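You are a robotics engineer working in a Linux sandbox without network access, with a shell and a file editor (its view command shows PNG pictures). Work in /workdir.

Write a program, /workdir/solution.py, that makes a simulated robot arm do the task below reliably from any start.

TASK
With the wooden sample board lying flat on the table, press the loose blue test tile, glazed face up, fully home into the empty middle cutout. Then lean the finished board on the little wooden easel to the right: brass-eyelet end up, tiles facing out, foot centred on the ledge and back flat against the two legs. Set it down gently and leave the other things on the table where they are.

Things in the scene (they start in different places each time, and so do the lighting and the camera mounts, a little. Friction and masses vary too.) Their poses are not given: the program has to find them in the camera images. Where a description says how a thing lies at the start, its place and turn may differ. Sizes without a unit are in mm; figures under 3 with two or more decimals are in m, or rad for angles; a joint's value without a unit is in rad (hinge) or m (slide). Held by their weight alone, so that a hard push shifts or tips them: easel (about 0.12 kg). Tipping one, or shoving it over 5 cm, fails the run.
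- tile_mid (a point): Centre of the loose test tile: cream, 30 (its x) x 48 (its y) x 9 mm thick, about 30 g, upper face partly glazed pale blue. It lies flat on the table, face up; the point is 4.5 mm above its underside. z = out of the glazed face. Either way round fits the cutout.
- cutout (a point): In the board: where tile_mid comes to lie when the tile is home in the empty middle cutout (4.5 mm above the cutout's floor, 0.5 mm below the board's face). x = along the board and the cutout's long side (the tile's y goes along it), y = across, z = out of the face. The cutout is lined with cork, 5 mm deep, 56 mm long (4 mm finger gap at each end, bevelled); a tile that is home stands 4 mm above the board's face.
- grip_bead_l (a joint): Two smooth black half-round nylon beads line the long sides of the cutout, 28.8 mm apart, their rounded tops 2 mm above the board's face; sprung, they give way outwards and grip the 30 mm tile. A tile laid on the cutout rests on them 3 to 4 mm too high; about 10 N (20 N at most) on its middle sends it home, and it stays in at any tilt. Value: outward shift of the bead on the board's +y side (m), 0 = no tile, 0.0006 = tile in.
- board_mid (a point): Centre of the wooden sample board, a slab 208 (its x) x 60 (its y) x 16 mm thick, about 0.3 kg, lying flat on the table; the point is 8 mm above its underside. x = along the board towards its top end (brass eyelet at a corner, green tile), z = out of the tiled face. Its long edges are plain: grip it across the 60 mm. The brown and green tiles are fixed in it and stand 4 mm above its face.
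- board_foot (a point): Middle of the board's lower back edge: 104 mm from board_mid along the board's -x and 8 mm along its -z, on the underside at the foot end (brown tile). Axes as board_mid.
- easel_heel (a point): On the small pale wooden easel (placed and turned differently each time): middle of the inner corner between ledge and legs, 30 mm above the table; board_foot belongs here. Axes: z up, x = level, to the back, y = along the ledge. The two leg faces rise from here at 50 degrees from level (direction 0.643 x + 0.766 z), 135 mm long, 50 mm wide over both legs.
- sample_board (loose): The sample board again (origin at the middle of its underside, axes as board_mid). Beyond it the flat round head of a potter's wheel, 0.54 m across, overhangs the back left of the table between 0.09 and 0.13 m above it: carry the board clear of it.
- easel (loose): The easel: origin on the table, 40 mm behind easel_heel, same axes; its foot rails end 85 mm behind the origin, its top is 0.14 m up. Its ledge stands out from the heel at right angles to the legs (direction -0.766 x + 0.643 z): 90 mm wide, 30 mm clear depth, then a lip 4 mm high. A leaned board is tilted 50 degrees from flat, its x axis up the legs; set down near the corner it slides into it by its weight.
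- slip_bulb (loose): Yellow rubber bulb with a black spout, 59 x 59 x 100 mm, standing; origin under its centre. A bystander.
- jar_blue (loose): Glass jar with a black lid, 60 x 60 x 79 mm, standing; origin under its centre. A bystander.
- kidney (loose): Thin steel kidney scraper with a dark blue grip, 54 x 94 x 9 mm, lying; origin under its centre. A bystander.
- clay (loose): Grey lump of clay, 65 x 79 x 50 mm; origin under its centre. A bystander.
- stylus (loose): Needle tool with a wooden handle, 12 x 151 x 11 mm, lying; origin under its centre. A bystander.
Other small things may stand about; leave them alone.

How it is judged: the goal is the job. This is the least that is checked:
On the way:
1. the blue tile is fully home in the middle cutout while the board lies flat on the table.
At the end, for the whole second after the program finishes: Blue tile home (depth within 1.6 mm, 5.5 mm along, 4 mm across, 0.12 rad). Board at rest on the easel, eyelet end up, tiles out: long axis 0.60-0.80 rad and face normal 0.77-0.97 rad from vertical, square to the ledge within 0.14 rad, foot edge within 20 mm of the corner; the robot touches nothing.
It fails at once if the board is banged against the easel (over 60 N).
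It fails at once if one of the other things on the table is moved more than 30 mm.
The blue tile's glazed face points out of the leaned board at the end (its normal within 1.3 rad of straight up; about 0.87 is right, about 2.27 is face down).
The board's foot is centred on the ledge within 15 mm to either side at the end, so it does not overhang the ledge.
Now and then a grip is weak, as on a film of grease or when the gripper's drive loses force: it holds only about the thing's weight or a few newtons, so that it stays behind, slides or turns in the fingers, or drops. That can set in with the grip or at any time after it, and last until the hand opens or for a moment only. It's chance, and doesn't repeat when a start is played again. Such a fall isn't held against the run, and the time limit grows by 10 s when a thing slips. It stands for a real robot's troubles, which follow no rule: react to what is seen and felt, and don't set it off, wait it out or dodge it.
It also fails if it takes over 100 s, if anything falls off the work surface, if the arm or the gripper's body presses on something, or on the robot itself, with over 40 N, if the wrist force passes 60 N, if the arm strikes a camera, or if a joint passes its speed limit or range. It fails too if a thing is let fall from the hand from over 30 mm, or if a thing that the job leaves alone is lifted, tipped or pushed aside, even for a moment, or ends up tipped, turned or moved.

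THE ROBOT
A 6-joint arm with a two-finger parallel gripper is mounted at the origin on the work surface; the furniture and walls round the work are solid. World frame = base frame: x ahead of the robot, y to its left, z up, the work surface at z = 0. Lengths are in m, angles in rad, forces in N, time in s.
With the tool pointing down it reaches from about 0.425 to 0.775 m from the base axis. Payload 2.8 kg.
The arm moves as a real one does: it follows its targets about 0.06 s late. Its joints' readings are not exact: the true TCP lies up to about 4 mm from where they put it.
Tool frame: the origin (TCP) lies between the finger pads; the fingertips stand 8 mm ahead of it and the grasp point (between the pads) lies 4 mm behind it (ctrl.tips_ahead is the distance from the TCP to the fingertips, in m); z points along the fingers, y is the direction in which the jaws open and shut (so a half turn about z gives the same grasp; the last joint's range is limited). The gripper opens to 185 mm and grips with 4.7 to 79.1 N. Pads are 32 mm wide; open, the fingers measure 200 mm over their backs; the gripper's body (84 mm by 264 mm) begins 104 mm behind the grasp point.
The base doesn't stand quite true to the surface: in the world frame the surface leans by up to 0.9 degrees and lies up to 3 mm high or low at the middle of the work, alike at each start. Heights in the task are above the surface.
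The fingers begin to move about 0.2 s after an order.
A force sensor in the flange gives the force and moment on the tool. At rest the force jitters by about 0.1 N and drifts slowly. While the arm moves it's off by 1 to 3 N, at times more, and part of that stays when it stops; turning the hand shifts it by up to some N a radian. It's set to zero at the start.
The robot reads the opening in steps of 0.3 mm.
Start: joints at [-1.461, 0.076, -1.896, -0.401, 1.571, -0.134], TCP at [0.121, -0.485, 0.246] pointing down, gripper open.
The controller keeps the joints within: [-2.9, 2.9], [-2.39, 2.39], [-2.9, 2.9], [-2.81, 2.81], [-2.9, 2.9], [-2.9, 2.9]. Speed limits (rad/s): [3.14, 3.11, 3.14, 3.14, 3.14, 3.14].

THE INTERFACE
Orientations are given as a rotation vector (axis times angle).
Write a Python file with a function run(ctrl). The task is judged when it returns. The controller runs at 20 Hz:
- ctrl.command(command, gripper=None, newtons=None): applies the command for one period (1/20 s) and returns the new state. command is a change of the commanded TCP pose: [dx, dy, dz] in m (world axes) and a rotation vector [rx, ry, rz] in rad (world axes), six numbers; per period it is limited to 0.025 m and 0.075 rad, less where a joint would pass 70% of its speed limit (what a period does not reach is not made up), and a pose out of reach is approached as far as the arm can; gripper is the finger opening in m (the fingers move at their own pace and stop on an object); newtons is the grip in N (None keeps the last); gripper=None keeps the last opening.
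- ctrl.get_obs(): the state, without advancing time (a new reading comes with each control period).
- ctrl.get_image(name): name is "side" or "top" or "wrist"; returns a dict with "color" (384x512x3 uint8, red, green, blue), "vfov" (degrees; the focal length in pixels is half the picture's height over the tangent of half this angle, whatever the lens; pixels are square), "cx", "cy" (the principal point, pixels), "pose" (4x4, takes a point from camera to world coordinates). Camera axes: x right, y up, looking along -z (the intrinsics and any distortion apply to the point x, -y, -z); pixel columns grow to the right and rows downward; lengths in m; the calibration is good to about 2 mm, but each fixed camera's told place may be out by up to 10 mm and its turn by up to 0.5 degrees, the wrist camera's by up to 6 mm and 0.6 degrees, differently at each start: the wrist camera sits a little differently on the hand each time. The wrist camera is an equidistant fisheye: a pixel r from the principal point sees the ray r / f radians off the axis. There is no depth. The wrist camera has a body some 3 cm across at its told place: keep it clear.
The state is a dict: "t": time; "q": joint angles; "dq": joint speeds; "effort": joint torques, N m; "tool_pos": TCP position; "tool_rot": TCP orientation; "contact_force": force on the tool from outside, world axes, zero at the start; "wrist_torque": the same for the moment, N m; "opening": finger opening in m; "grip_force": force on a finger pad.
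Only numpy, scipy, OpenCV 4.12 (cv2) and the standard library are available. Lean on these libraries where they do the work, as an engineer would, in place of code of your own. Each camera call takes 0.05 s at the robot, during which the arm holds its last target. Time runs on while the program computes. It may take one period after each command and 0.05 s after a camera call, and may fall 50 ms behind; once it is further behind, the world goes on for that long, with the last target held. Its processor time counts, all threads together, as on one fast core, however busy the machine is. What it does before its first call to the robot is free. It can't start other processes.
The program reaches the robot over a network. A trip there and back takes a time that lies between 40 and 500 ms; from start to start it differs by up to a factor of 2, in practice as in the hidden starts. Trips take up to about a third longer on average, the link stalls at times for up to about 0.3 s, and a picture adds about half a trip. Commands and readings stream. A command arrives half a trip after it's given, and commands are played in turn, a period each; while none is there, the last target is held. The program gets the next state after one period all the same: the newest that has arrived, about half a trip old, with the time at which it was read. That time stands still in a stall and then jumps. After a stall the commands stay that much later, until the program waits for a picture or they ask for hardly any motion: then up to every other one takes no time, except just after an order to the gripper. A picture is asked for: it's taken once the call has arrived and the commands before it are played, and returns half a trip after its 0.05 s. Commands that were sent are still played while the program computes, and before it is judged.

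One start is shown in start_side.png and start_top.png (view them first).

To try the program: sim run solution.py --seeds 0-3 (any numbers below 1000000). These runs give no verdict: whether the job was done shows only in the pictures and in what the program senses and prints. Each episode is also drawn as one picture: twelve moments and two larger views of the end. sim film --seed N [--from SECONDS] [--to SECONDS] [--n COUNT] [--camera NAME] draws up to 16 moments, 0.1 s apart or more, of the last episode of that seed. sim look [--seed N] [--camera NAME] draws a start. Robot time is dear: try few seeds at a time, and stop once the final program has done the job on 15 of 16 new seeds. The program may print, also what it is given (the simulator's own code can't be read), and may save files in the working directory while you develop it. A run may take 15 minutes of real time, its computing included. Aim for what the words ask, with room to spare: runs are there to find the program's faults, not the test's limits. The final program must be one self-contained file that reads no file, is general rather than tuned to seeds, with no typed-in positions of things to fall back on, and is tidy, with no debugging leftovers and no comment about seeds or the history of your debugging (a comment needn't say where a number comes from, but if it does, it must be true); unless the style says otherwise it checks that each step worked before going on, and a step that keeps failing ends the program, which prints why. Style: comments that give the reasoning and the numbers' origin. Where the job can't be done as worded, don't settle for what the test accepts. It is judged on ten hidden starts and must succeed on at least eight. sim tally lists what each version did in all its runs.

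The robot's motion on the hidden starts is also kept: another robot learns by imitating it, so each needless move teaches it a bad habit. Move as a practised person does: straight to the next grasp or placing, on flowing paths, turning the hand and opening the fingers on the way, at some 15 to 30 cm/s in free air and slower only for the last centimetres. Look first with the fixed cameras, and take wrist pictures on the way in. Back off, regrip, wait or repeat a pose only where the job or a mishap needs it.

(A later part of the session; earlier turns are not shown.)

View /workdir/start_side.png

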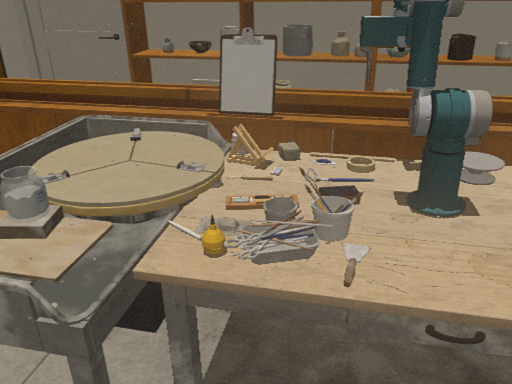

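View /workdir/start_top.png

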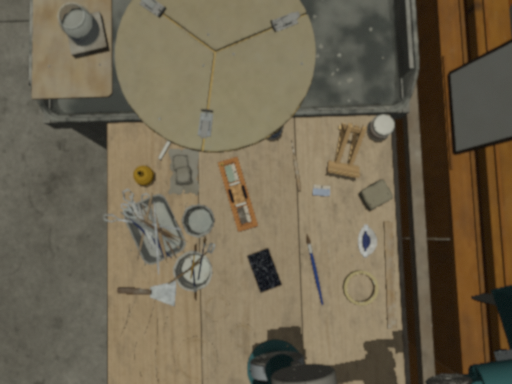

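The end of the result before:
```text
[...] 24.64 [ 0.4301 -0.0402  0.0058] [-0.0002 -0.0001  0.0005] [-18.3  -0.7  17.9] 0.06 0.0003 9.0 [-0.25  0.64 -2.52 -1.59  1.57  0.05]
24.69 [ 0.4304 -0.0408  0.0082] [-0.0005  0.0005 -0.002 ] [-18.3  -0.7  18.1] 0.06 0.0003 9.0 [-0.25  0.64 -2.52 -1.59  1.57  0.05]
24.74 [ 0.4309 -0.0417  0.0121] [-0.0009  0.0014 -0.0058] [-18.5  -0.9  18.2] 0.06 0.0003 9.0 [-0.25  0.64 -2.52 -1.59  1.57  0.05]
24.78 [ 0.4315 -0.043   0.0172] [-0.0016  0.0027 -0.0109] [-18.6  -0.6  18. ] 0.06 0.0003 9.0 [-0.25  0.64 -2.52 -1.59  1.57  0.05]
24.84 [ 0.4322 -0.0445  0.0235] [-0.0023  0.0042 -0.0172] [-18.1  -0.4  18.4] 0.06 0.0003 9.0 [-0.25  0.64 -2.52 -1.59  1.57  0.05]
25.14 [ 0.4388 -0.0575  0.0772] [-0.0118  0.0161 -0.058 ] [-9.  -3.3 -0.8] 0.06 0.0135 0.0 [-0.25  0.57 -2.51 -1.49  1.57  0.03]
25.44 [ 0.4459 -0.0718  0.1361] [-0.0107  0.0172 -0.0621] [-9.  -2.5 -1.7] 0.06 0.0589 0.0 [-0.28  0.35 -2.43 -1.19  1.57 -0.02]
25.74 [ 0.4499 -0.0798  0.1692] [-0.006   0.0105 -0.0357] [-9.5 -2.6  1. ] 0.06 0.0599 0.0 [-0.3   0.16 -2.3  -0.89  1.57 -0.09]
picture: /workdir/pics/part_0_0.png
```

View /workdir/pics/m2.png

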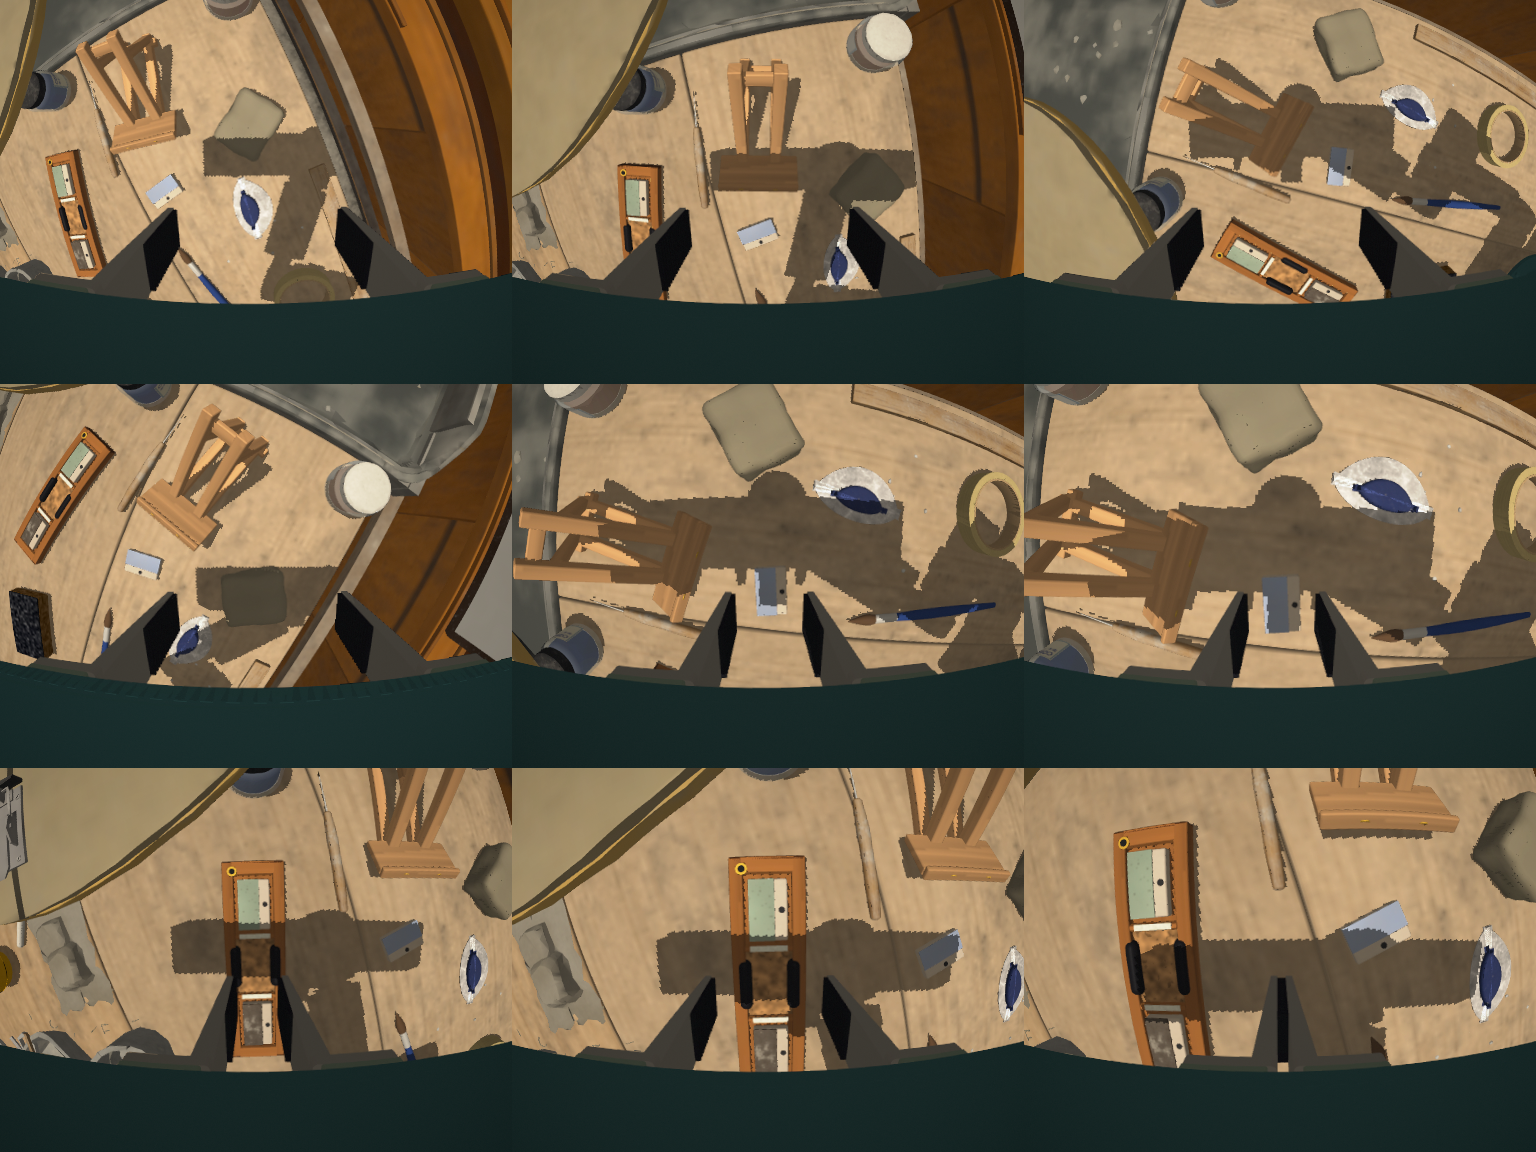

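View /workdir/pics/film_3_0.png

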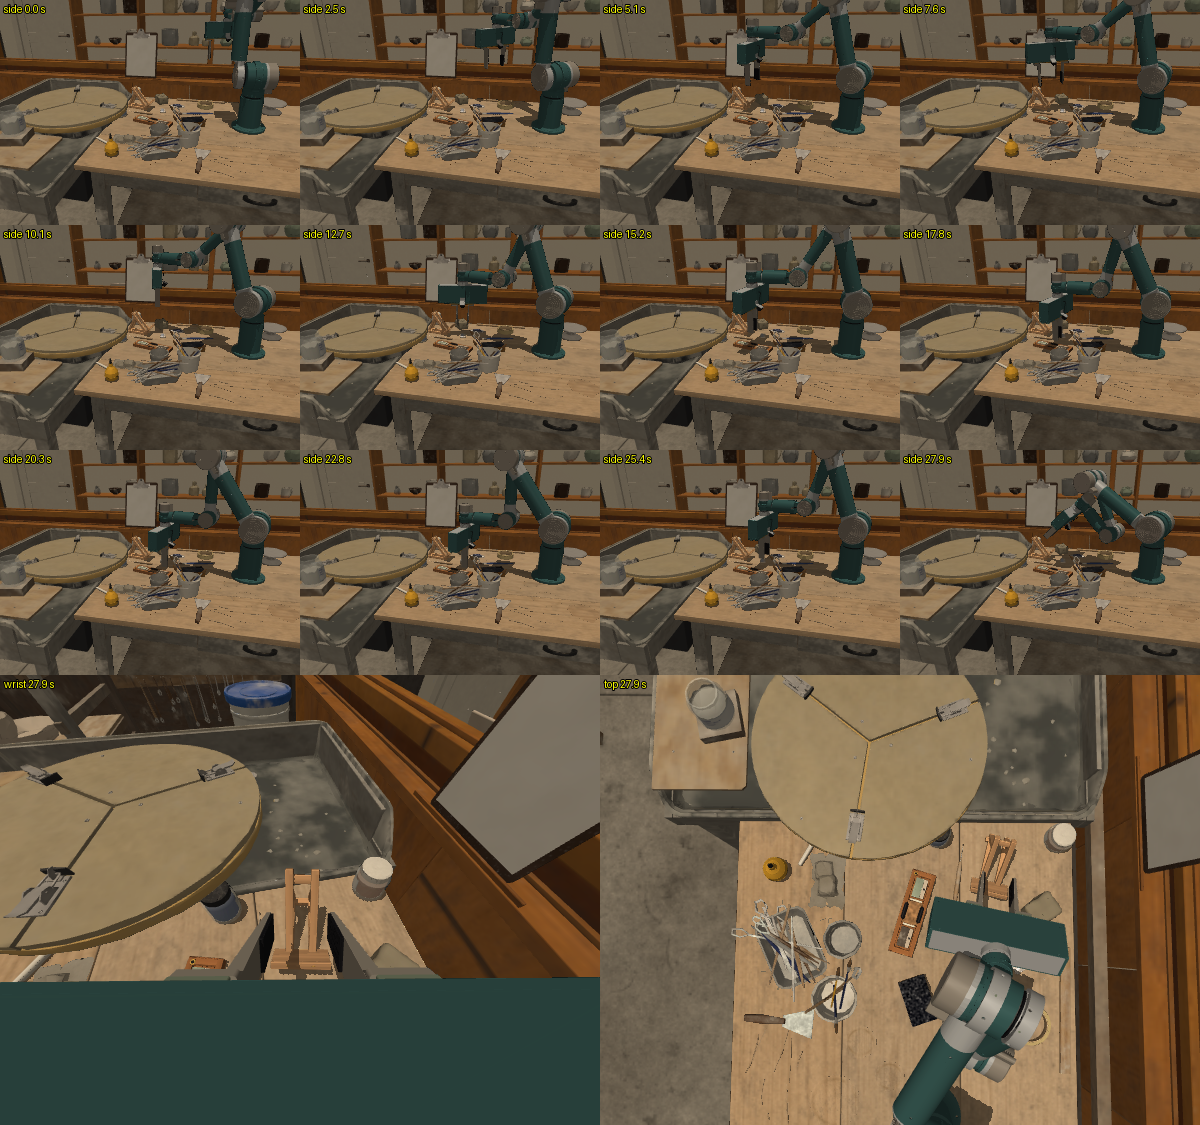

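```bash
cd /workdir; cat > dev/kin.py <<'E'
import pickle,numpy as np
from scipy.spatial.transform import Rotation as Rot
from scipy.optimize import least_squares
np.set_printoptions(precision=4,suppress=True,linewidth=200)
def down(yaw,tilt=0): return Rot.from_euler('z',yaw)*Rot.from_euler('y',-tilt)*Rot.from_euler('x',np.pi)
E=Rot.from_euler
def fk(q,L,all=False):
    R1=E('z',q[0]); p1=np.array([0,0,L[0]])
    p2=p1+(R1*E('y',q[1])).apply([0,0,L[1]])
    p3=p2+(R1*E('y',q[1]-q[2])).apply([0,0,L[2]])
    R4=R1*E('y',q[1]-q[2]+q[3]); p4=p3+R4.apply([0,L[3],L[4]])
    R5=R4*E('z',S5*(q[4]-np.pi/2)); p5=p4+R5.apply([L[5],0,0])
    R6=R5*E('y',-np.pi/2)*E('x',np.pi)*E('z',q[5])
    return (p1,p2,p3,p4,p5) if all else (p5,R6)
S5=1
if __name__=='__main__':
    log,pics=pickle.load(open('data/survey.pkl','rb')); log=log[::5]
    r=least_squares(lambda L:np.r_[np.concatenate([fk(l['q'],L)[0]-l['tool_pos'] for l in log]),1e-5*(L[5]-.35)],[.25,.4,.3,.07,.15,.35])
    print(r.x,np.abs(r.fun).max(),max((fk(l['q'],r.x)[1]*Rot.from_rotvec(l['tool_rot']).inv()).magnitude() for l in log))
    S5=-1
    r=least_squares(lambda L:np.r_[np.concatenate([fk(l['q'],L)[0]-l['tool_pos'] for l in log]),1e-5*(L[5]-.35)],[.25,.4,.3,.07,.15,.35])
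    print(r.x,np.abs(r.fun).max(),max((fk(l['q'],r.x)[1]*Rot.from_rotvec(l['tool_rot']).inv()).magnitude() for l in log))
E
python3 dev/kin.py
```

View /workdir/pics/part_0_0.png

```text
[0.2636 0.3639 0.2775 0.0668 0.2123 0.2717] 7.834998034818392e-07 1.0859812486470062e-15
[0.225  0.364  0.2775 0.0666 0.2124 0.2331] 0.0008285807345992935 0.0035017442958893176
```

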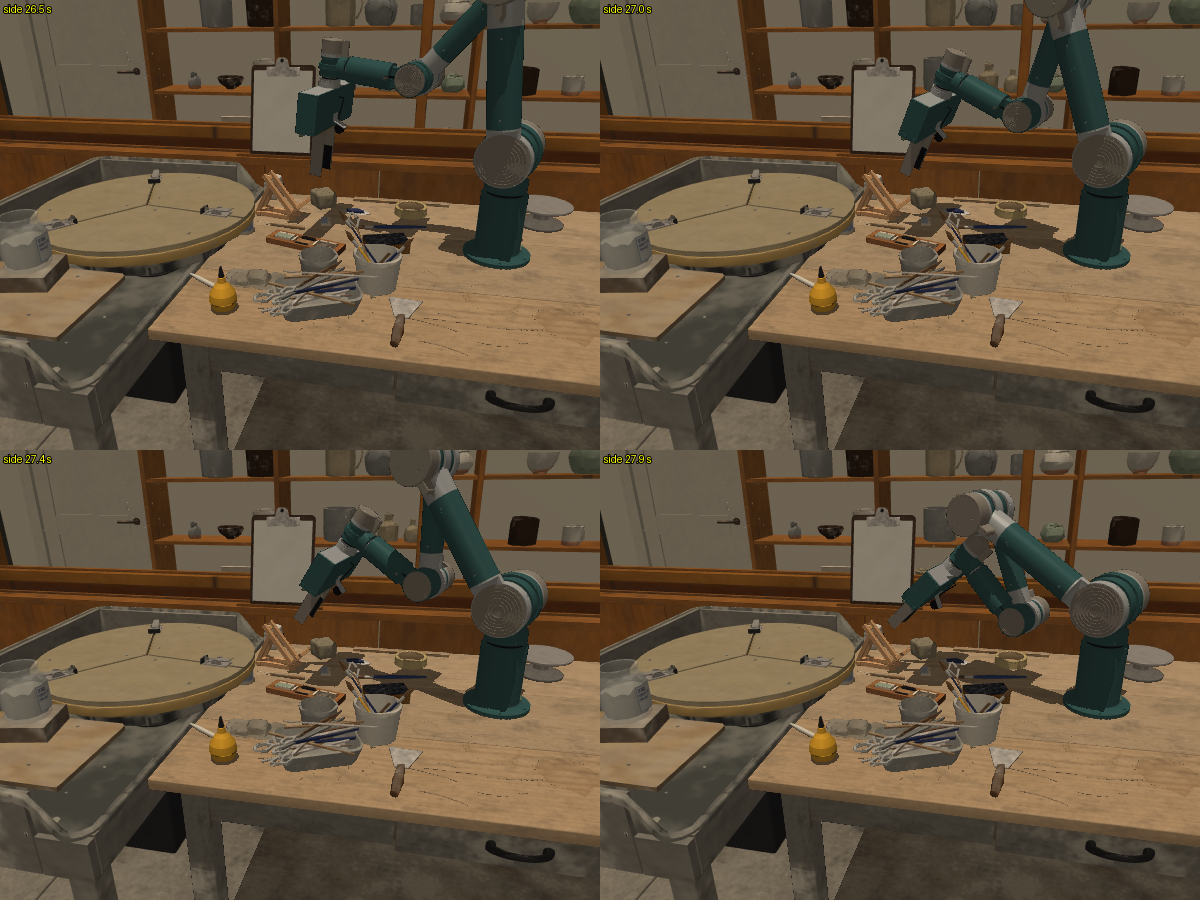

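```bash
cd /workdir; cat > dev/ik.py <<'E'
from kin import *
log,pics=pickle.load(open('data/survey.pkl','rb')); log=log[::5]
L=least_squares(lambda L:1e3*np.concatenate([fk(l['q'],L)[0]-l['tool_pos'] for l in log]),[.25,.4,.3,.07,.15,.35]).x
def ik(p,R):
    f=lambda q:np.r_[fk(q,L)[0]-p,(fk(q,L)[1]*R.inv()).as_rotvec()*.2]
    return least_squares(f,[-.4,.6,-2.4,-1.7,1.57,0]).x
if __name__=='__main__':
  print(L)
  print('collision',ik([.55,-.15,.15],down(-.2,.873)),ik([.545,-.147,.15],down(-.2,.83)))
  for h,yaw in (((.50,-.15),-.15),((.50,-.15),-.5),((.54,-.15),-.2),((.54,-.2),-.45),((.57,-.2),-.35)):
    for t in (50,40,35,30,25,20):
        p=np.r_[h[0]+.061*np.cos(yaw),h[1]+.061*np.sin(yaw),.115]; q=ik(p,down(yaw,np.radians(t)))
        R=down(yaw,np.radians(t)); q2=ik(p+[-.03,0.01,.04],R)
        print(h,yaw,t,q.round(2),fk(q,L,1)[2].round(3),q2[2:4].round(2))
  for x in (.45,.5):
    for t in (0,-15,-25): print(x,t,ik([x,.05,.012],down(0,np.radians(t))).round(2))
E
cd /workdir; PYTHONPATH=dev python3 dev/ik.py
cat > dev/grab.py <<'E'
import pickle, time
def run(ctrl):
    d={'obs':ctrl.get_obs()}
    for n in ('top','side','wrist'): d[n]=ctrl.get_image(n)
    print(ctrl.get_obs()['t'])
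    pickle.dump(d,open('/workdir/data/start_%d.pkl'%(time.time()*1e6),'wb'))
E
for s in $(seq 6 29); do sim look --seed $s --camera top >/dev/null; done; python3 -c "
import cv2,numpy as np
ims=[cv2.imread('pics/look_%d.png'%i) for i in range(8,32)]
ims=[cv2.resize(i[100:270,180:410],None,fx=1.4,fy=1.4,interpolation=cv2.INTER_CUBIC) for i in ims]
cv2.imwrite('pics/m3.png',np.vstack([np.hstack(ims[i:i+6]) for i in (0,6,12,18)]))"
```

View /workdir/pics/m3.png

```text
[0.2636 0.3639 0.2775 0.0668 0.2123 0.2717]
collision [-0.4896  1.1317 -2.4284 -2.8414  1.7914 -0.1892] [-0.4826  1.0813 -2.4646 -2.7849  1.7781 -0.1935]
(0.5, -0.15) -0.15 50 [-0.52  1.23 -2.34 -2.83  1.85 -0.25] [ 0.198 -0.115  0.132] [-2.51 -2.91]
(0.5, -0.15) -0.15 40 [-0.49  1.   -2.39 -2.49  1.79 -0.27] [ 0.209 -0.113  0.191] [-2.54 -2.5 ]
(0.5, -0.15) -0.15 35 [-0.48  0.88 -2.39 -2.28  1.76 -0.27] [ 0.218 -0.113  0.22 ] [-2.52 -2.25]
(0.5, -0.15) -0.15 30 [-0.46  0.77 -2.36 -2.06  1.73 -0.27] [ 0.23  -0.115  0.248] [-2.47 -2.  ]
(0.5, -0.15) -0.15 25 [-0.45  0.67 -2.31 -1.83  1.7  -0.27] [ 0.243 -0.118  0.275] [-2.41 -1.75]
(0.5, -0.15) -0.15 20 [-0.44  0.59 -2.25 -1.61  1.67 -0.27] [ 0.259 -0.121  0.3  ] [-2.33 -1.51]
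(0.5, -0.15) -0.5 50 [-0.39  1.24 -2.3  -2.84  1.49  0.07] [ 0.219 -0.089  0.127] [-2.47 -2.92]
(0.5, -0.15) -0.5 40 [-0.4   1.01 -2.37 -2.5   1.5   0.08] [ 0.224 -0.094  0.187] [-2.51 -2.52]
(0.5, -0.15) -0.5 35 [-0.4   0.89 -2.37 -2.3   1.51  0.08] [ 0.23  -0.098  0.216] [-2.5  -2.28]
(0.5, -0.15) -0.5 30 [-0.41  0.78 -2.35 -2.08  1.52  0.08] [ 0.239 -0.103  0.244] [-2.46 -2.03]
(0.5, -0.15) -0.5 25 [-0.41  0.68 -2.3  -1.85  1.53  0.08] [ 0.25  -0.109  0.272] [-2.4  -1.77]
(0.5, -0.15) -0.5 20 [-0.41  0.6  -2.25 -1.62  1.54  0.08] [ 0.262 -0.115  0.298] [-2.33 -1.53]
(0.54, -0.15) -0.2 50 [-0.46  1.19 -2.2  -2.68  1.77 -0.17] [ 0.241 -0.119  0.129] [-2.37 -2.74]
(0.54, -0.15) -0.2 40 [-0.44  0.98 -2.25 -2.35  1.72 -0.18] [ 0.251 -0.118  0.189] [-2.39 -2.35]
(0.54, -0.15) -0.2 35 [-0.43  0.88 -2.24 -2.15  1.7  -0.19] [ 0.26  -0.119  0.218] [-2.37 -2.13]
(0.54, -0.15) -0.2 30 [-0.42  0.79 -2.22 -1.94  1.68 -0.19] [ 0.271 -0.121  0.246] [-2.33 -1.9 ]
(0.54, -0.15) -0.2 25 [-0.41  0.71 -2.17 -1.73  1.66 -0.19] [ 0.283 -0.123  0.273] [-2.27 -1.67]
(0.54, -0.15) -0.2 20 [-0.4   0.64 -2.11 -1.52  1.64 -0.19] [ 0.299 -0.127  0.299] [-2.2  -1.45]
(0.54, -0.2) -0.45 50 [-0.48  1.19 -2.13 -2.62  1.59 -0.02] [ 0.256 -0.133  0.127] [-2.3  -2.68]
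(0.54, -0.2) -0.45 40 [-0.48  0.99 -2.18 -2.3   1.59 -0.02] [ 0.262 -0.135  0.187] [-2.33 -2.3 ]
(0.54, -0.2) -0.45 35 [-0.48  0.89 -2.18 -2.11  1.59 -0.02] [ 0.269 -0.139  0.216] [-2.31 -2.09]
(0.54, -0.2) -0.45 30 [-0.47  0.8  -2.15 -1.91  1.58 -0.02] [ 0.279 -0.143  0.244] [-2.27 -1.87]
(0.54, -0.2) -0.45 25 [-0.47  0.73 -2.11 -1.7   1.58 -0.02] [ 0.29  -0.148  0.271] [-2.21 -1.64]
(0.54, -0.2) -0.45 20 [-0.47  0.67 -2.05 -1.49  1.58 -0.02] [ 0.303 -0.155  0.298] [-2.14 -1.42]
(0.57, -0.2) -0.35 50 [-0.48  1.17 -2.04 -2.51  1.67 -0.08] [ 0.279 -0.145  0.128] [-2.21 -2.56]
(0.57, -0.2) -0.35 40 [-0.47  0.99 -2.09 -2.2   1.65 -0.09] [ 0.288 -0.147  0.187] [-2.23 -2.2 ]
(0.57, -0.2) -0.35 35 [-0.47  0.9  -2.08 -2.01  1.64 -0.1 ] [ 0.295 -0.149  0.216] [-2.21 -2.  ]
(0.57, -0.2) -0.35 30 [-0.46  0.82 -2.05 -1.82  1.63 -0.1 ] [ 0.305 -0.152  0.245] [-2.17 -1.79]
(0.57, -0.2) -0.35 25 [-0.46  0.75 -2.   -1.62  1.62 -0.1 ] [ 0.317 -0.156  0.272] [-2.11 -1.57]
(0.57, -0.2) -0.35 20 [-0.45  0.7  -1.94 -1.42  1.61 -0.1 ] [ 0.331 -0.162  0.298] [-2.04 -1.36]
0.45 0 [-0.04  0.62 -2.43 -1.48  1.57 -0.04]
0.45 -15 [-0.03  0.54 -2.13 -0.83  1.56 -0.03]
0.45 -25 [-0.03  0.58 -1.9  -0.48  1.56 -0.03]
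0.5 0 [-0.03  0.65 -2.25 -1.33  1.57 -0.03]
0.5 -15 [-0.03  0.62 -1.94 -0.72  1.56 -0.03]
0.5 -25 [-0.03  0.68 -1.7  -0.37  1.56 -0.02]
```

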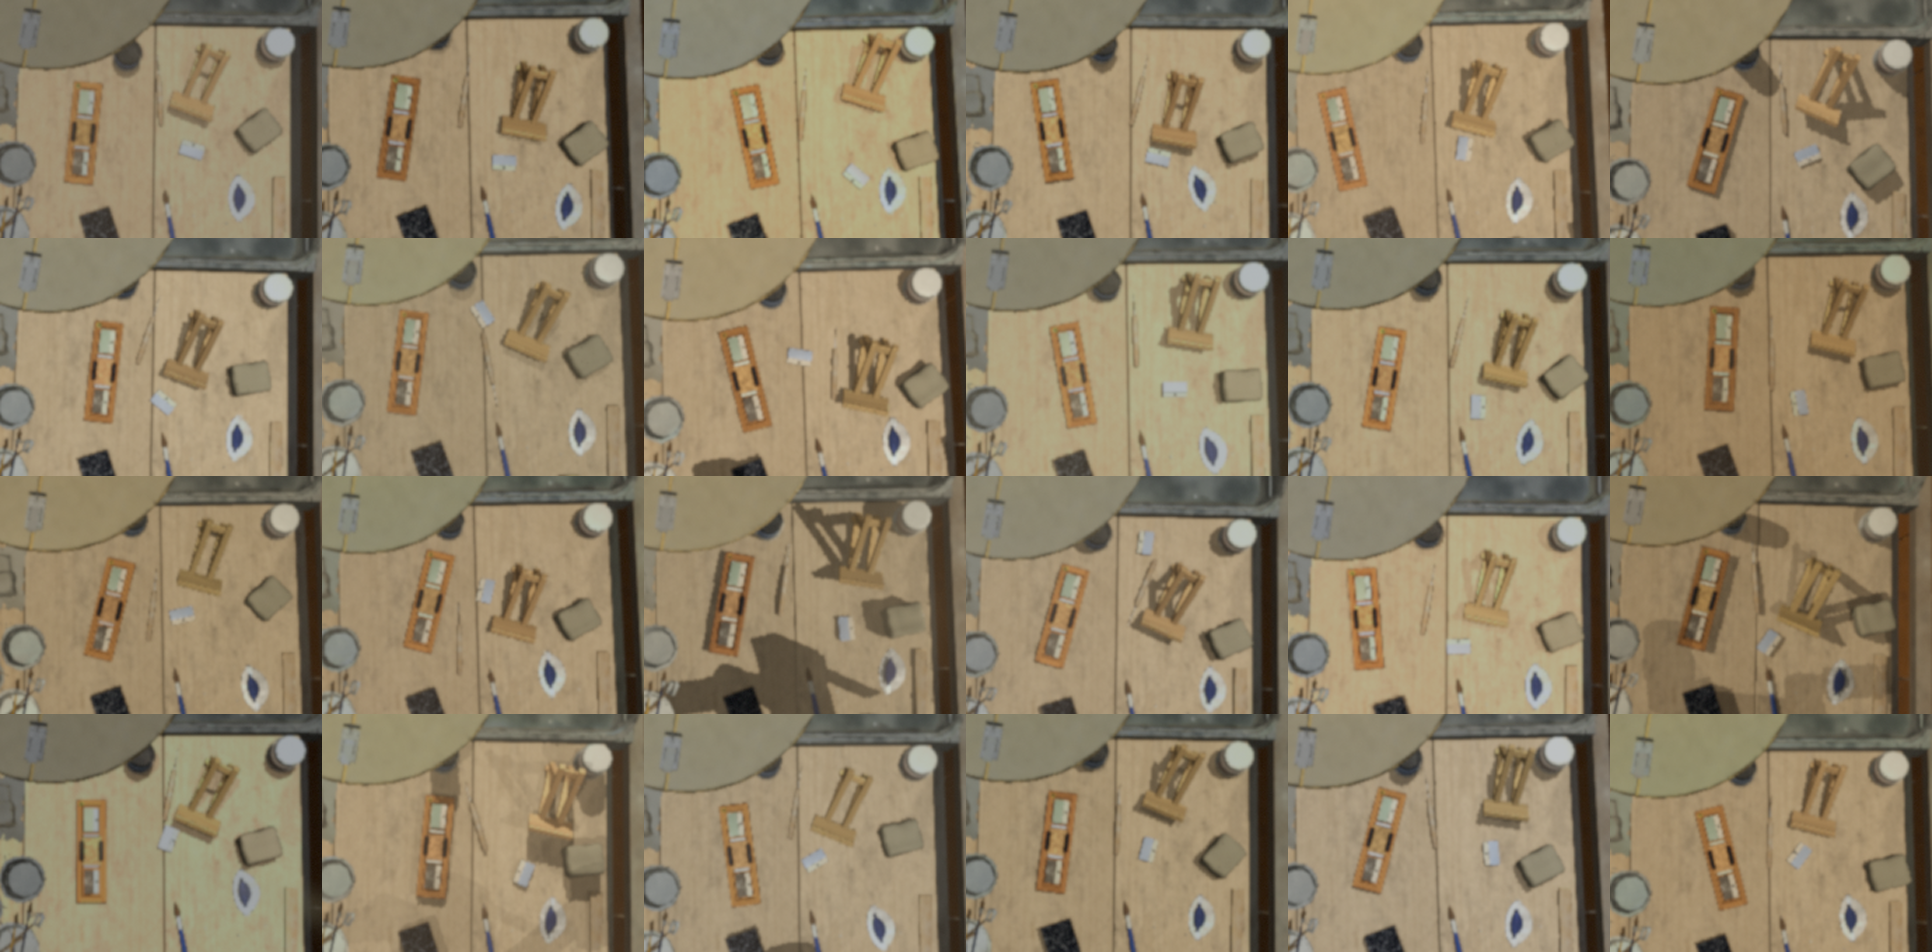

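```bash
cd /workdir; python3 -c "
import pickle,cv2,numpy as np
log,pics=pickle.load(open('data/survey.pkl','rb'))
def c(i,x,y,s,g=1): return (255*(cv2.resize(pics[i]['color'][y:y+s,x:x+s,::-1],(600,600),interpolation=cv2.INTER_CUBIC)/255)**g).astype('u1')
ims=[c(4,175,50,150),c(6,120,15,160),c(3,55,20,150),c(11,180,80,150,.6),c(9,205,170,100,.6),c(13,280,0,180)]
cv2.imwrite('pics/m.png',np.vstack([np.hstack(ims[i:i+3]) for i in (0,3)]))
def ch(i):
  l=np.log(cv2.GaussianBlur(pics[i]['color'].astype('f4'),(0,0),.7)+4); return np.clip(np.dstack([(l[...,2]-l[...,0])*200+150,(l[...,1]-l[...,2])*350,(l[...,0]-l[...,1])*500]),0,255).astype('u1')
cv2.imwrite('pics/m2.png',np.vstack([np.hstack([ch(i) for i in r]) for r in ((0,1,4),(7,9,11))]))
"
```

View /workdir/pics/m.png

View /workdir/pics/m2.png

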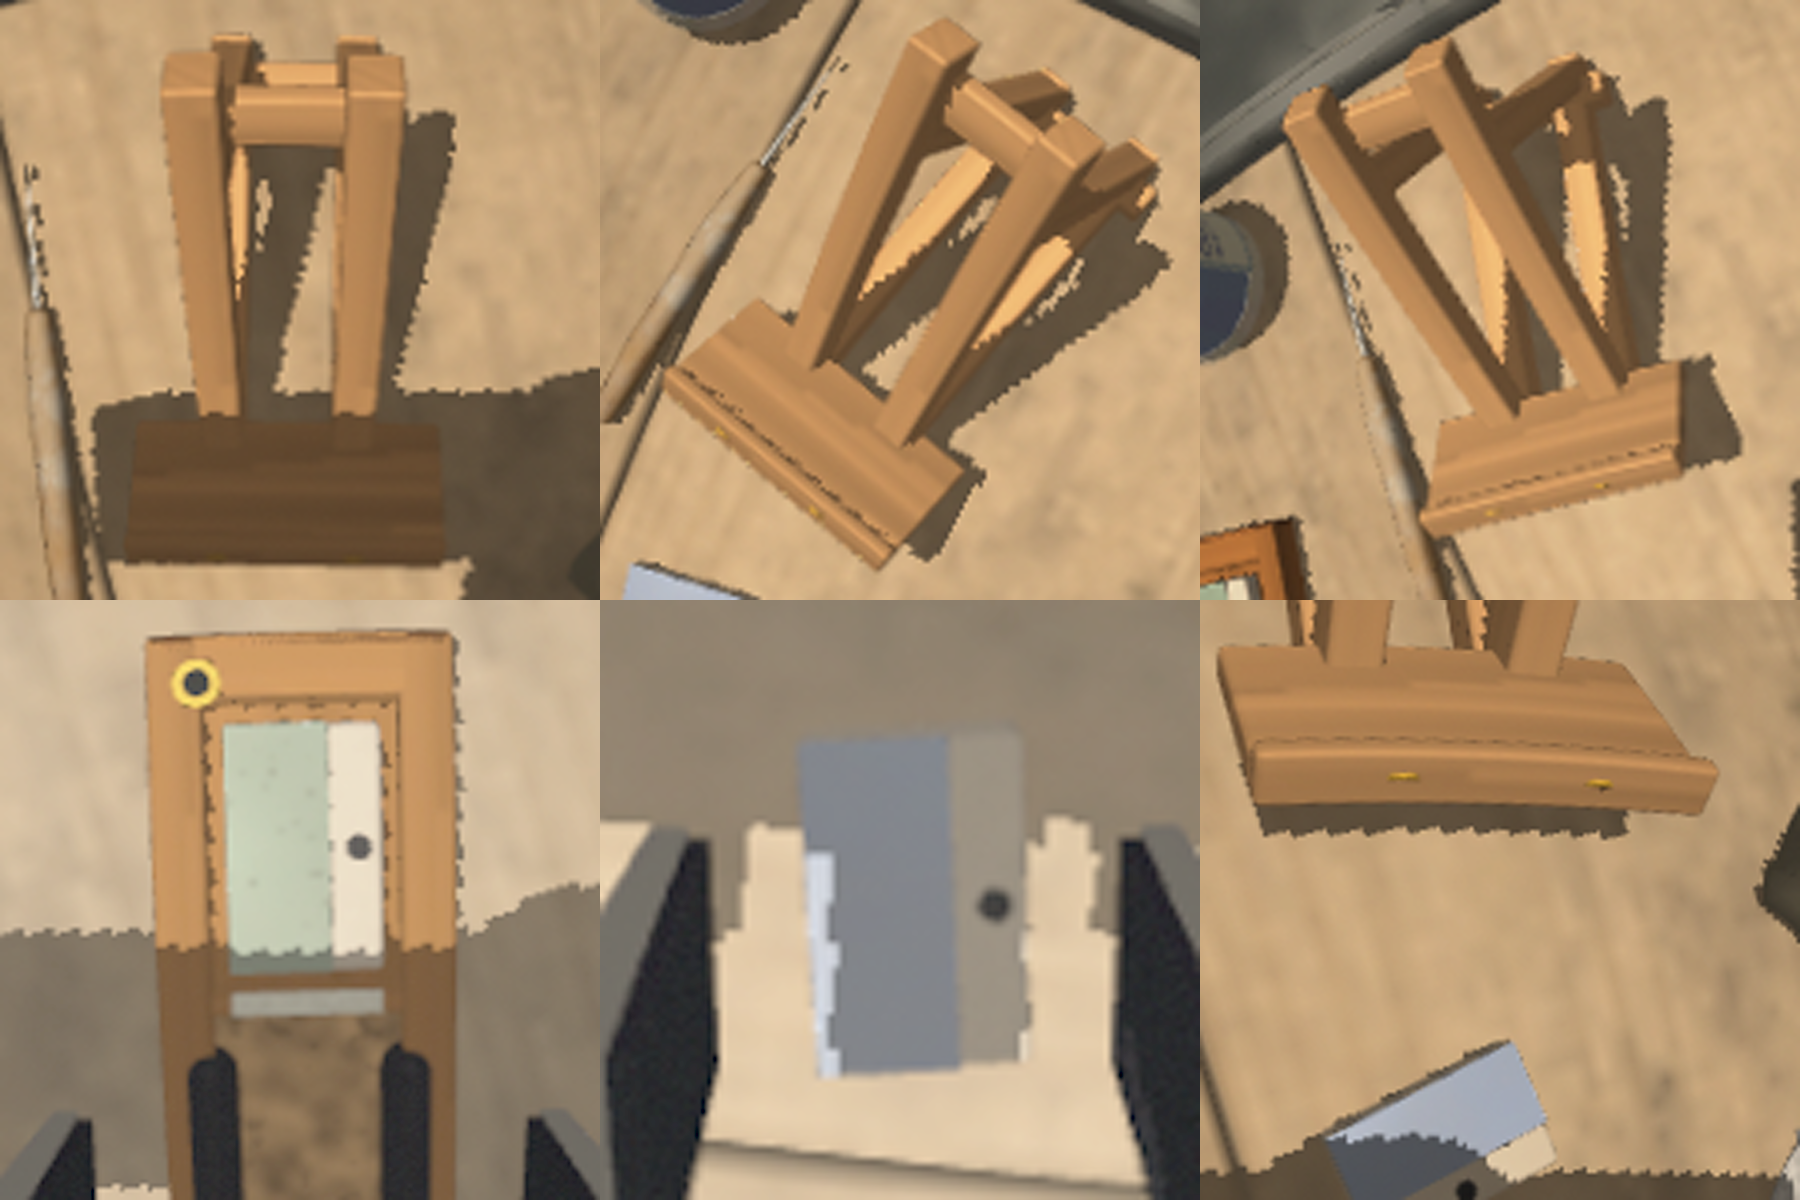

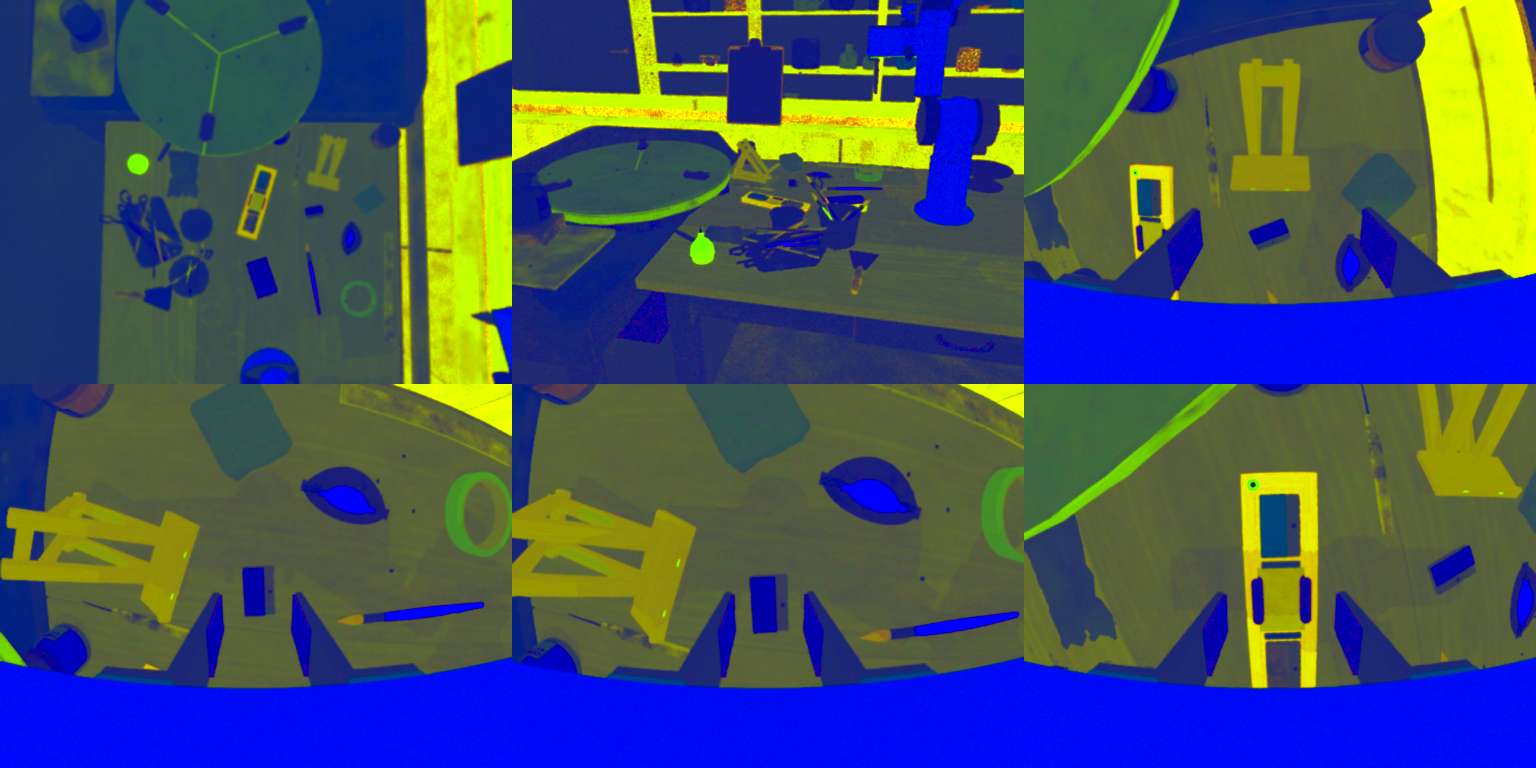

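```bash
cd /workdir; cat > dev/p1_base.py <<'E'
"""Press the blue tile into the sample board, then lean the board on the easel.

The top camera finds the things. Wrist pictures taken on the way in refine them: wire
models are fitted to colour edges by a Kalman filter that also estimates the errors of
the camera mounts and of the table's height. Grasps and paths are checked against the
easel, the wheel and the arm's own folding. Contacts are made by force.

Units are m, rad, N and s; shapes are written in mm. Poses are 4x4 matrices.
"""
from collections import namedtuple
from itertools import product

import cv2
import numpy as np
from scipy.spatial.transform import Rotation

cv2.setNumThreads(1)    # processor time counts over all threads

MM = 1e-3
UP = np.array([0.0, 0.0, 1.0])


class Failure(Exception):
    """A step cannot be completed; the message says why."""


# ---------------------------------------------------------------- poses

def pose(position=(0, 0, 0), rotvec=(0, 0, 0)):
    T = np.eye(4)
    T[:3, :3] = cv2.Rodrigues(np.array(rotvec, float))[0]
    T[:3, 3] = position
    return T


def inverse(T):
    return np.linalg.inv(T)


def apply(T, points):
    return np.asarray(points) @ T[:3, :3].T + T[:3, 3]


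def shifted(T, offset):
    """T moved by an offset given in world axes."""
    return pose(offset) @ T


def turn_of(T):
    return Rotation.from_matrix(T[:3, :3]).as_rotvec()


def heading(T):
    return np.arctan2(T[1, 0], T[0, 0])


def smoothstep(s):
    s = np.clip(s, 0, 1)
    return s * s * (3 - 2 * s)


E
cat > dev/p2_shapes.py <<'E'
# ---------------------------------------------------------------- shapes
# Main sizes are from the task. Details it does not give (glaze, fixed tiles, the
# easel's timbers) were measured in wrist pictures.

# `look` says how a box differs from what surrounds it; None: it only hides things.
Box = namedtuple("Box", "frame half look")


def box(x, y, z, look=None, frame=np.eye(4)):
    limits = np.sort(np.array([x, y, z], float)) * MM
    return Box(frame @ pose(limits.mean(1)), np.diff(limits).ravel() / 2, look)


LEAN = np.radians(50)
# The easel's frame is on the table below the heel. LEGS: origin at the heel, x up the
# legs, z out of their faces, so it has the axes of a leaned board.
LEGS = pose((0, 0, 30 * MM), (0, -LEAN, 0))
STRUTS = pose((118 * MM, 0, 0), (0, np.radians(-112), 0))
LEANED = LEGS @ pose((104 * MM, 0, 0))      # board (middle of its underside) on the easel
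HOME = pose((0, 0, 11 * MM))                # tile (middle of its underside) in the board
TILE_THICK = 9 * MM

TILE = [box((-24, 24), (-15, 15), (0, 9)),
        box((-24, 24), (-5, 15), (9, 9.1), "cold")]
BOARD = [box((-104, 104), (-30, 30), (0, 16), "warm"),
         box((38, 86), (-15, 15), (16, 20), "cold"),
         box((-86, -38), (-15, 15), (16, 20), "cold")]
EASEL = [box((-8, 0), (-45, 45), (-12, 34), "warm", LEGS),
         box((0, 4), (-45, 45), (30, 34), "warm", LEGS)]
for side in (-1, 1):
    EASEL += [box((0, 135), (13 * side, 25 * side), (-12, 0), "warm", LEGS),
              box((-15, 125), (10 * side, 22 * side), (0, 10)),
              box((0, 115), (10 * side, 22 * side), (-5, 5), None, STRUTS)]
SHAPES = {"tile": TILE, "board": BOARD, "easel": EASEL}

WHEEL_RADIUS, WHEEL_TOP = 0.27, 0.13
TIPS = 8 * MM           # fingertips ahead of the TCP
PAD_HALF = 16 * MM


def hand_shape(opening):
    """The gripper's body, black pads and fingers in the tool frame."""
    gap = opening / 2 / MM
    boxes = [box((-42, 42), (-132, 132), (-185, -108))]
    for side in (-1, 1):
        boxes += [box((-16, 16), (side * gap, side * (gap + 3)), (-35, 8), "dark"),
                  box((-16, 16), (side * (gap + 3), side * (gap + 8)), (-108, 8)),
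                  box((-17, 17), (side * (gap + 3), side * (gap + 45)), (-108, -98))]
    return boxes


E
cat > dev/p3_vision.py <<'E'
# ---------------------------------------------------------------- pictures

def warmth(rgb):
    """log(red / blue): wood is warm, glaze is cold, and shadows hardly change it."""
    return np.log((rgb[..., 0] + 4) / (rgb[..., 2] + 4))    # +4 calms noise near black


def greenness(rgb):
    return np.log((rgb[..., 1] + 4) / (rgb[..., 0] + 4))


# For each look: a measure that is higher inside the box, and the least step that counts
# as an edge (the weakest real one, easel against table, is about 0.25).
LOOKS = {"warm": (warmth, 0.09),
         "cold": (lambda rgb: -warmth(rgb), 0.12),
         "dark": (lambda rgb: -np.log(rgb.mean(-1) + 8), 0.4)}


class Picture:
    def __init__(self, name, shot):
        self.name = name
        self.rgb = shot["color"].astype(np.float32)
        self.told = np.array(shot["pose"], float)
        self.centre = np.array([shot["cx"], shot["cy"]])
        self.focal = len(self.rgb) / 2 / np.tan(np.radians(shot["vfov"]) / 2)

    def project(self, points):
        """Pixels of points given in the camera's frame."""
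        across, depth = points[..., :2] * (1, -1), -points[..., 2:]
        if self.name != "wrist":
            return self.centre + self.focal * across / depth
        radius = np.linalg.norm(across, axis=-1, keepdims=True) + 1e-12
        return self.centre + self.focal * np.arctan2(radius, depth) * across / radius

    def sample(self, pixels):
        return cv2.remap(self.rgb, pixels.astype(np.float32), None, cv2.INTER_LINEAR,
                         borderMode=cv2.BORDER_REPLICATE)

    def contains(self, pixels, border=4):
        size = np.array(self.rgb.shape[1::-1])
        return ((pixels > border) & (pixels < size - 1 - border)).all(-1)


def hidden(boxes, eye, points, reach=1.0):
    """Which rays from the eye meet a box within `reach` times the way to their point."""
    hit = np.zeros(len(points), bool)
    for b in boxes:
        into = inverse(b.frame)
        start = apply(into, eye)
        rays = apply(into, points) - start + 1e-12
        t0, t1 = (-b.half - start) / rays, (b.half - start) / rays
        enter, leave = np.minimum(t0, t1).max(1), np.maximum(t0, t1).min(1)
        hit |= (enter < leave) & (leave > 0) & (enter < reach)
    return hit


def outline(b, eye):
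    """Points on a box's silhouette, their outward directions and their weights."""
    eye = apply(inverse(b.frame), eye)
    points, outward, weights = [], [], []
    for axis, si, sj in product(range(3), (-1, 1), (-1, 1)):
        i, j = (axis + 1) % 3, (axis + 2) % 3
        half = b.half[axis] - 2.5 * MM      # corners are blurred: keep off them
        if half <= 0 or (si * eye[i] > b.half[i]) == (sj * eye[j] > b.half[j]):
            continue
        count = int(np.clip(half / (1.5 * MM), 2, 24))
        edge = np.zeros((count, 3))
        edge[:, axis] = np.linspace(-half, half, count)
        edge[:, i], edge[:, j] = si * b.half[i], sj * b.half[j]
        normal = np.zeros(3)
        normal[i], normal[j] = edge[0, j] - eye[j], eye[i] - edge[0, i]
        normal *= np.sign(si * normal[i] + sj * normal[j]) / np.linalg.norm(normal)
        points.append(edge)
        outward.append(np.tile(normal, (count, 1)))
        # Points on one edge share their errors, so together they count as only a few.
        weights.append(np.full(count, count ** -0.6))
    return (apply(b.frame, np.vstack(points)), np.vstack(outward) @ b.frame[:3, :3].T,
            np.concatenate(weights))


def find_edges(picture, pixels, normals, look, search):
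    """Distance in pixels along each normal to an edge of that look; NaN where none is."""
    measure, least = LOOKS[look]
    span = 3 if picture.name == "wrist" else 5      # half pixels; the top view is softer
    steps = np.arange(-2 * search - span, 2 * search + span + 1) / 2
    rgb = picture.sample(pixels[:, None] + steps[:, None] * normals[:, None])
    value = measure(rgb)
    rows = np.arange(len(pixels))
    slope = (value[:, :-2] - value[:, 2:])[:, span - 1:1 - span]
    nearness = 1 - 0.4 * np.abs(steps[span:-span]) / search
    at = np.argmax(slope * nearness, 1) + span
    # The edge is where the colour is an even mix of its two sides. The steepest point of
    # a logarithmic measure would lie too far towards the darker side.
    level = measure((rgb[rows, at - span] + rgb[rows, at + span]) / 2)
    near = value[rows[:, None], at[:, None] + np.arange(-span, span + 1)] - level[:, None]
    a, b = near[:, :-1], near[:, 1:]
    inside = (np.maximum(a, 0) + np.maximum(b, 0)) / (np.abs(a) + np.abs(b) + 1e-9)
    distance = steps[at - span] + inside.sum(1) / 2
    return np.where(near[:, 0] - near[:, -1] > least, distance, np.nan)


Edges = namedtuple("Edges", "points pixels normals weights expected")


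class Scene:
    """A tree of frames with uncertain poses, refined by an iterated Kalman filter."""

    NAMES = ("top", "wrist", "hand", "table", "board", "tile", "easel")

    def __init__(self, mount):
        self.slot = {name: np.arange(6) + 6 * i for i, name in enumerate(self.NAMES)}
        self.error = np.zeros(6 * len(self.NAMES))
        self.covariance = np.eye(len(self.error))
        self.parent, self.nominal = {}, {}
        self.opening = 0.0      # of the fingers in the latest picture
        self.wheel = None       # centre (x, y)
        # Standard deviations are about half of the bounds that the task gives.
        self.put("wrist", "hand", mount, mm=3, degrees=0.3)
        self.put("table", None, np.eye(4), mm=(0, 0, 6), degrees=(0.5, 0.5, 0))

    def put(self, name, parent, nominal, mm, degrees):
        """Start a frame afresh, with standard deviations along and about its own axes."""
        slot = self.slot[name]
        self.parent[name], self.nominal[name] = parent, nominal
        self.error[slot] = self.covariance[slot] = self.covariance[:, slot] = 0
        sigma = np.r_[np.ones(3) * mm * MM, np.radians(np.ones(3) * degrees)]
        self.covariance[slot, slot] = sigma ** 2 + 1e-12

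    def attach(self, name, parent, world, mm, degrees):
        self.put(name, parent, inverse(self.world(parent)) @ world, mm, degrees)

    def chain(self, name):
        return [] if name is None else self.chain(self.parent[name]) + [name]

    def world(self, name):
        T = np.eye(4)
        for link in self.chain(name):
            error = self.error[self.slot[link]]
            T = T @ self.nominal[link] @ pose(error[:3], error[3:])
        return T

    def relative(self, name, base):
        return inverse(self.world(base)) @ self.world(name)

    def register(self, picture, opening):
        """Note from where a picture was taken."""
        if picture.name == "wrist":
            # The arm's reading error changes a little from one pose to the next.
            self.put("hand", None, picture.told @ inverse(self.nominal["wrist"]), 0.4, 0.05)
            self.opening = opening
        elif picture.name not in self.parent:
            self.put(picture.name, None, picture.told, mm=6, degrees=0.3)

    def blocked(self, picture, name, points):
        """Which points of a thing lie behind another thing."""
        shapes = {n: s for n, s in SHAPES.items() if n in self.parent}
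        if picture.name == "wrist":
            shapes["hand"] = [b._replace(half=b.half + 1.5 * MM)
                              for b in hand_shape(self.opening)]
        blocked = np.zeros(len(points), bool)
        for other, boxes in shapes.items():
            if other != name and name != "hand":
                blocked |= hidden(boxes, self.relative(picture.name, other)[:3, 3],
                                  apply(self.relative(name, other), points), 0.99)
        return blocked

    def match(self, picture, name, search):
        """Pair a thing's expected outline with the edges within `search` pixels of it."""
        boxes = hand_shape(self.opening) if name == "hand" else SHAPES[name]
        to_camera = self.relative(name, picture.name)
        eye = inverse(to_camera)[:3, 3]
        parts = [(*outline(b, eye), b.look) for b in boxes if b.look]
        points, outward, weights = (np.concatenate([p[k] for p in parts]) for k in range(3))
        looks = np.concatenate([[p[3]] * len(p[0]) for p in parts])
        beside = points + 1.5 * MM * outward
        pixels = picture.project(apply(to_camera, points))
        normals = picture.project(apply(to_camera, beside)) - pixels
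        normals /= np.linalg.norm(normals, axis=1, keepdims=True)
        seen = picture.contains(pixels) & ~self.blocked(picture, name, points)
        # Only glaze shows against the thing that it belongs to.
        seen &= (looks == "cold") | ~hidden(boxes, eye, beside, np.inf)
        distance = np.full(len(points), np.nan)
        for look in set(looks[seen]):
            some = seen & (looks == look)
            distance[some] = find_edges(picture, pixels[some], normals[some], look, search)
        ok = np.isfinite(distance)
        pixels = pixels[ok] + distance[ok, None] * normals[ok]
        return Edges(points[ok], pixels, normals[ok], weights[ok], seen.sum())

    def linearise(self, picture, name, edges):
        """Misses in pixels, and their derivatives by the errors of all frames."""
        points = apply(self.world(name), edges.points)
        nudged = points + np.vstack([np.zeros(3), 1e-5 * np.eye(3)])[:, None]
        pixels = picture.project(apply(inverse(self.world(picture.name)), nudged))
        miss = ((pixels - edges.pixels) * edges.normals).sum(-1)
        gradient = (miss[1:] - miss[0]).T / 1e-5
        jacobian = np.zeros((len(points), len(self.error)))
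        for sign, end in ((1, name), (-1, picture.name)):
            for link in self.chain(end):
                T = self.world(link)
                moment = np.cross(points - T[:3, 3], gradient)
                jacobian[:, self.slot[link]] += sign * np.c_[gradient @ T[:3, :3],
                                                             moment @ T[:3, :3]]
        return miss[0], jacobian

    def fit(self, picture, names, searches=(8, 4, 2)):
        """Update from a picture. Returns the share of each thing's outline that was found."""
        noise = 0.25 if picture.name == "wrist" else 0.6    # pixels
        prior, prior_information = self.error.copy(), inverse(self.covariance)
        support = {}
        for search in searches:
            matches = {name: self.match(picture, name, search) for name in names}
            for tolerance in search * np.array([0.6, 0.4, 0.25]):
                information = prior_information.copy()
                pull = prior_information @ (prior - self.error)
                for name, edges in matches.items():
                    miss, jacobian = self.linearise(picture, name, edges)
                    weights = edges.weights / noise ** 2 / (1 + (miss / tolerance) ** 2) ** 2
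                    information += (jacobian.T * weights) @ jacobian
                    pull -= (jacobian.T * weights) @ miss
                    support[name] = np.sum(np.abs(miss) < 1.2) / max(edges.expected, 10)
                self.error += np.linalg.solve(information, pull)
        self.covariance = inverse(information)
        return support


E
cat > dev/viz.py <<'E'
import numpy as np, cv2
def overlay(S,sc,pic,name,size=600,pad=12,allboxes=True,chroma=False):
    boxes=S.hand_shape(sc.opening)[1:] if name=='hand' else S.SHAPES[name]
    T=sc.relative(name,pic.name); eye=np.linalg.inv(T)[:3,3]
    px=pic.project(S.apply(T,np.vstack([S.outline(b,eye)[0] for b in boxes if b.look or (allboxes and name!='hand')])))
    e=sc.match(pic,name,2)
    q=px[pic.contains(px,0)]
    if len(q)<3: return np.zeros((size,size,3),'u1')
    c=(q.min(0)+q.max(0))/2; s=size/((q.max(0)-q.min(0)).max()+2*pad)
    M=np.array([[s,0,size/2-s*c[0]],[0,s,size/2-s*c[1]]])
    src=255*(pic.rgb[...,::-1]/255)**.7
    if chroma: src=np.dstack([S.warmth(pic.rgb)*200+40]*3)
    im=np.clip(cv2.warpAffine(src,M,(size,size),flags=cv2.INTER_CUBIC),0,255).astype('u1').copy()
    for P,col in ((px,(255,0,0)),(e.pixels,(0,255,0))):
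        for p in P: cv2.circle(im,tuple(int(v) for v in np.round(M@[*p,1])),1 if col[1] or size<400 else 2,col,-1)
    return im
def grid(ims,n):
    ims=list(ims)
    while len(ims)%n: ims.append(ims[0]*0)
    return np.vstack([np.hstack(ims[i:i+n]) for i in range(0,len(ims),n)])
E
cat > dev/cal.py <<'E'
import pickle,time,sys
sys.path.insert(0,'.')
import solution as S
from solution import *
from viz import *
np.set_printoptions(precision=2,suppress=True,linewidth=200)
log,shots=pickle.load(open('data/survey.pkl','rb'))
P=[Picture(s['name'],s) for s in shots]
tool=lambda s:pose(s['obs']['tool_pos'],s['obs']['tool_rot'])
sc=Scene(inverse(tool(shots[2]))@P[2].told)
sc.put('board','table',pose((.484,.038,0),(0,0,-.3)),(20,20,0),(0,0,5))
sc.put('tile','table',pose((.457,-.127,0),(0,0,-1.43)),(20,20,0),(0,0,10))
sc.put('easel','table',pose((.545,-.15,0),(0,0,-.2)),(20,20,0),(0,0,5))
sc.register(P[0],0); print(sc.fit(P[0],['board','tile','easel'],(4,3,2)))
ims={n:[overlay(S,sc,P[0],n)] if n!='hand' else [] for n in ('board','tile','easel','hand')}
hands={}
for i in (2,3,4,5,6,7,9,10,11,13):
    sc.register(P[i],shots[i]['obs']['opening']); t=time.time()
    r=sc.fit(P[i],['hand'] if i==2 else ['hand','board','tile','easel'],(12,6,3,2) if i<4 else (4,2))
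    print(i,'%.3f'%(time.time()-t),np.array(list(r.values())),(inverse(tool(shots[i]))@P[i].told)[:3,3]*1e3,'w',sc.error[6:12]*1e3,'h',sc.error[12:18]*1e3,'t',sc.error[20:23]*1e3,*[sc.world(n)[:3,3]*1e3 for n in SHAPES])
    hands[i]=sc.world('hand')
    for n in ims:
        if i in {'hand':(2,3,7,10,11,13),'easel':(3,4,6,7,13),'board':(3,6,10,11,13),'tile':(3,4,7,9,13)}[n]: ims[n].append(overlay(S,sc,P[i],n))
for n in ims: cv2.imwrite('pics/o_%s.png'%n,grid(ims[n],3))
E
cat dev/p[0-9]_*.py > solution.py; PYTHONPATH=dev python3 dev/cal.py
```

View /workdir/pics/o_easel.png

View /workdir/pics/o_board.png

View /workdir/pics/o_hand.png

```text
Traceback (most recent call last):
  File "/workdir/dev/cal.py", line 3, in <module>
    import solution as S
  File "/workdir/solution.py", line 13, in <module>
    import cv2
ModuleNotFoundError: No module named 'cv2'
```

```text
The path /workdir/pics/o_easel.png does not exist. Please provide a valid path.
```

```text
The path /workdir/pics/o_board.png does not exist. Please provide a valid path.
```

```text
The path /workdir/pics/o_hand.png does not exist. Please provide a valid path.
```

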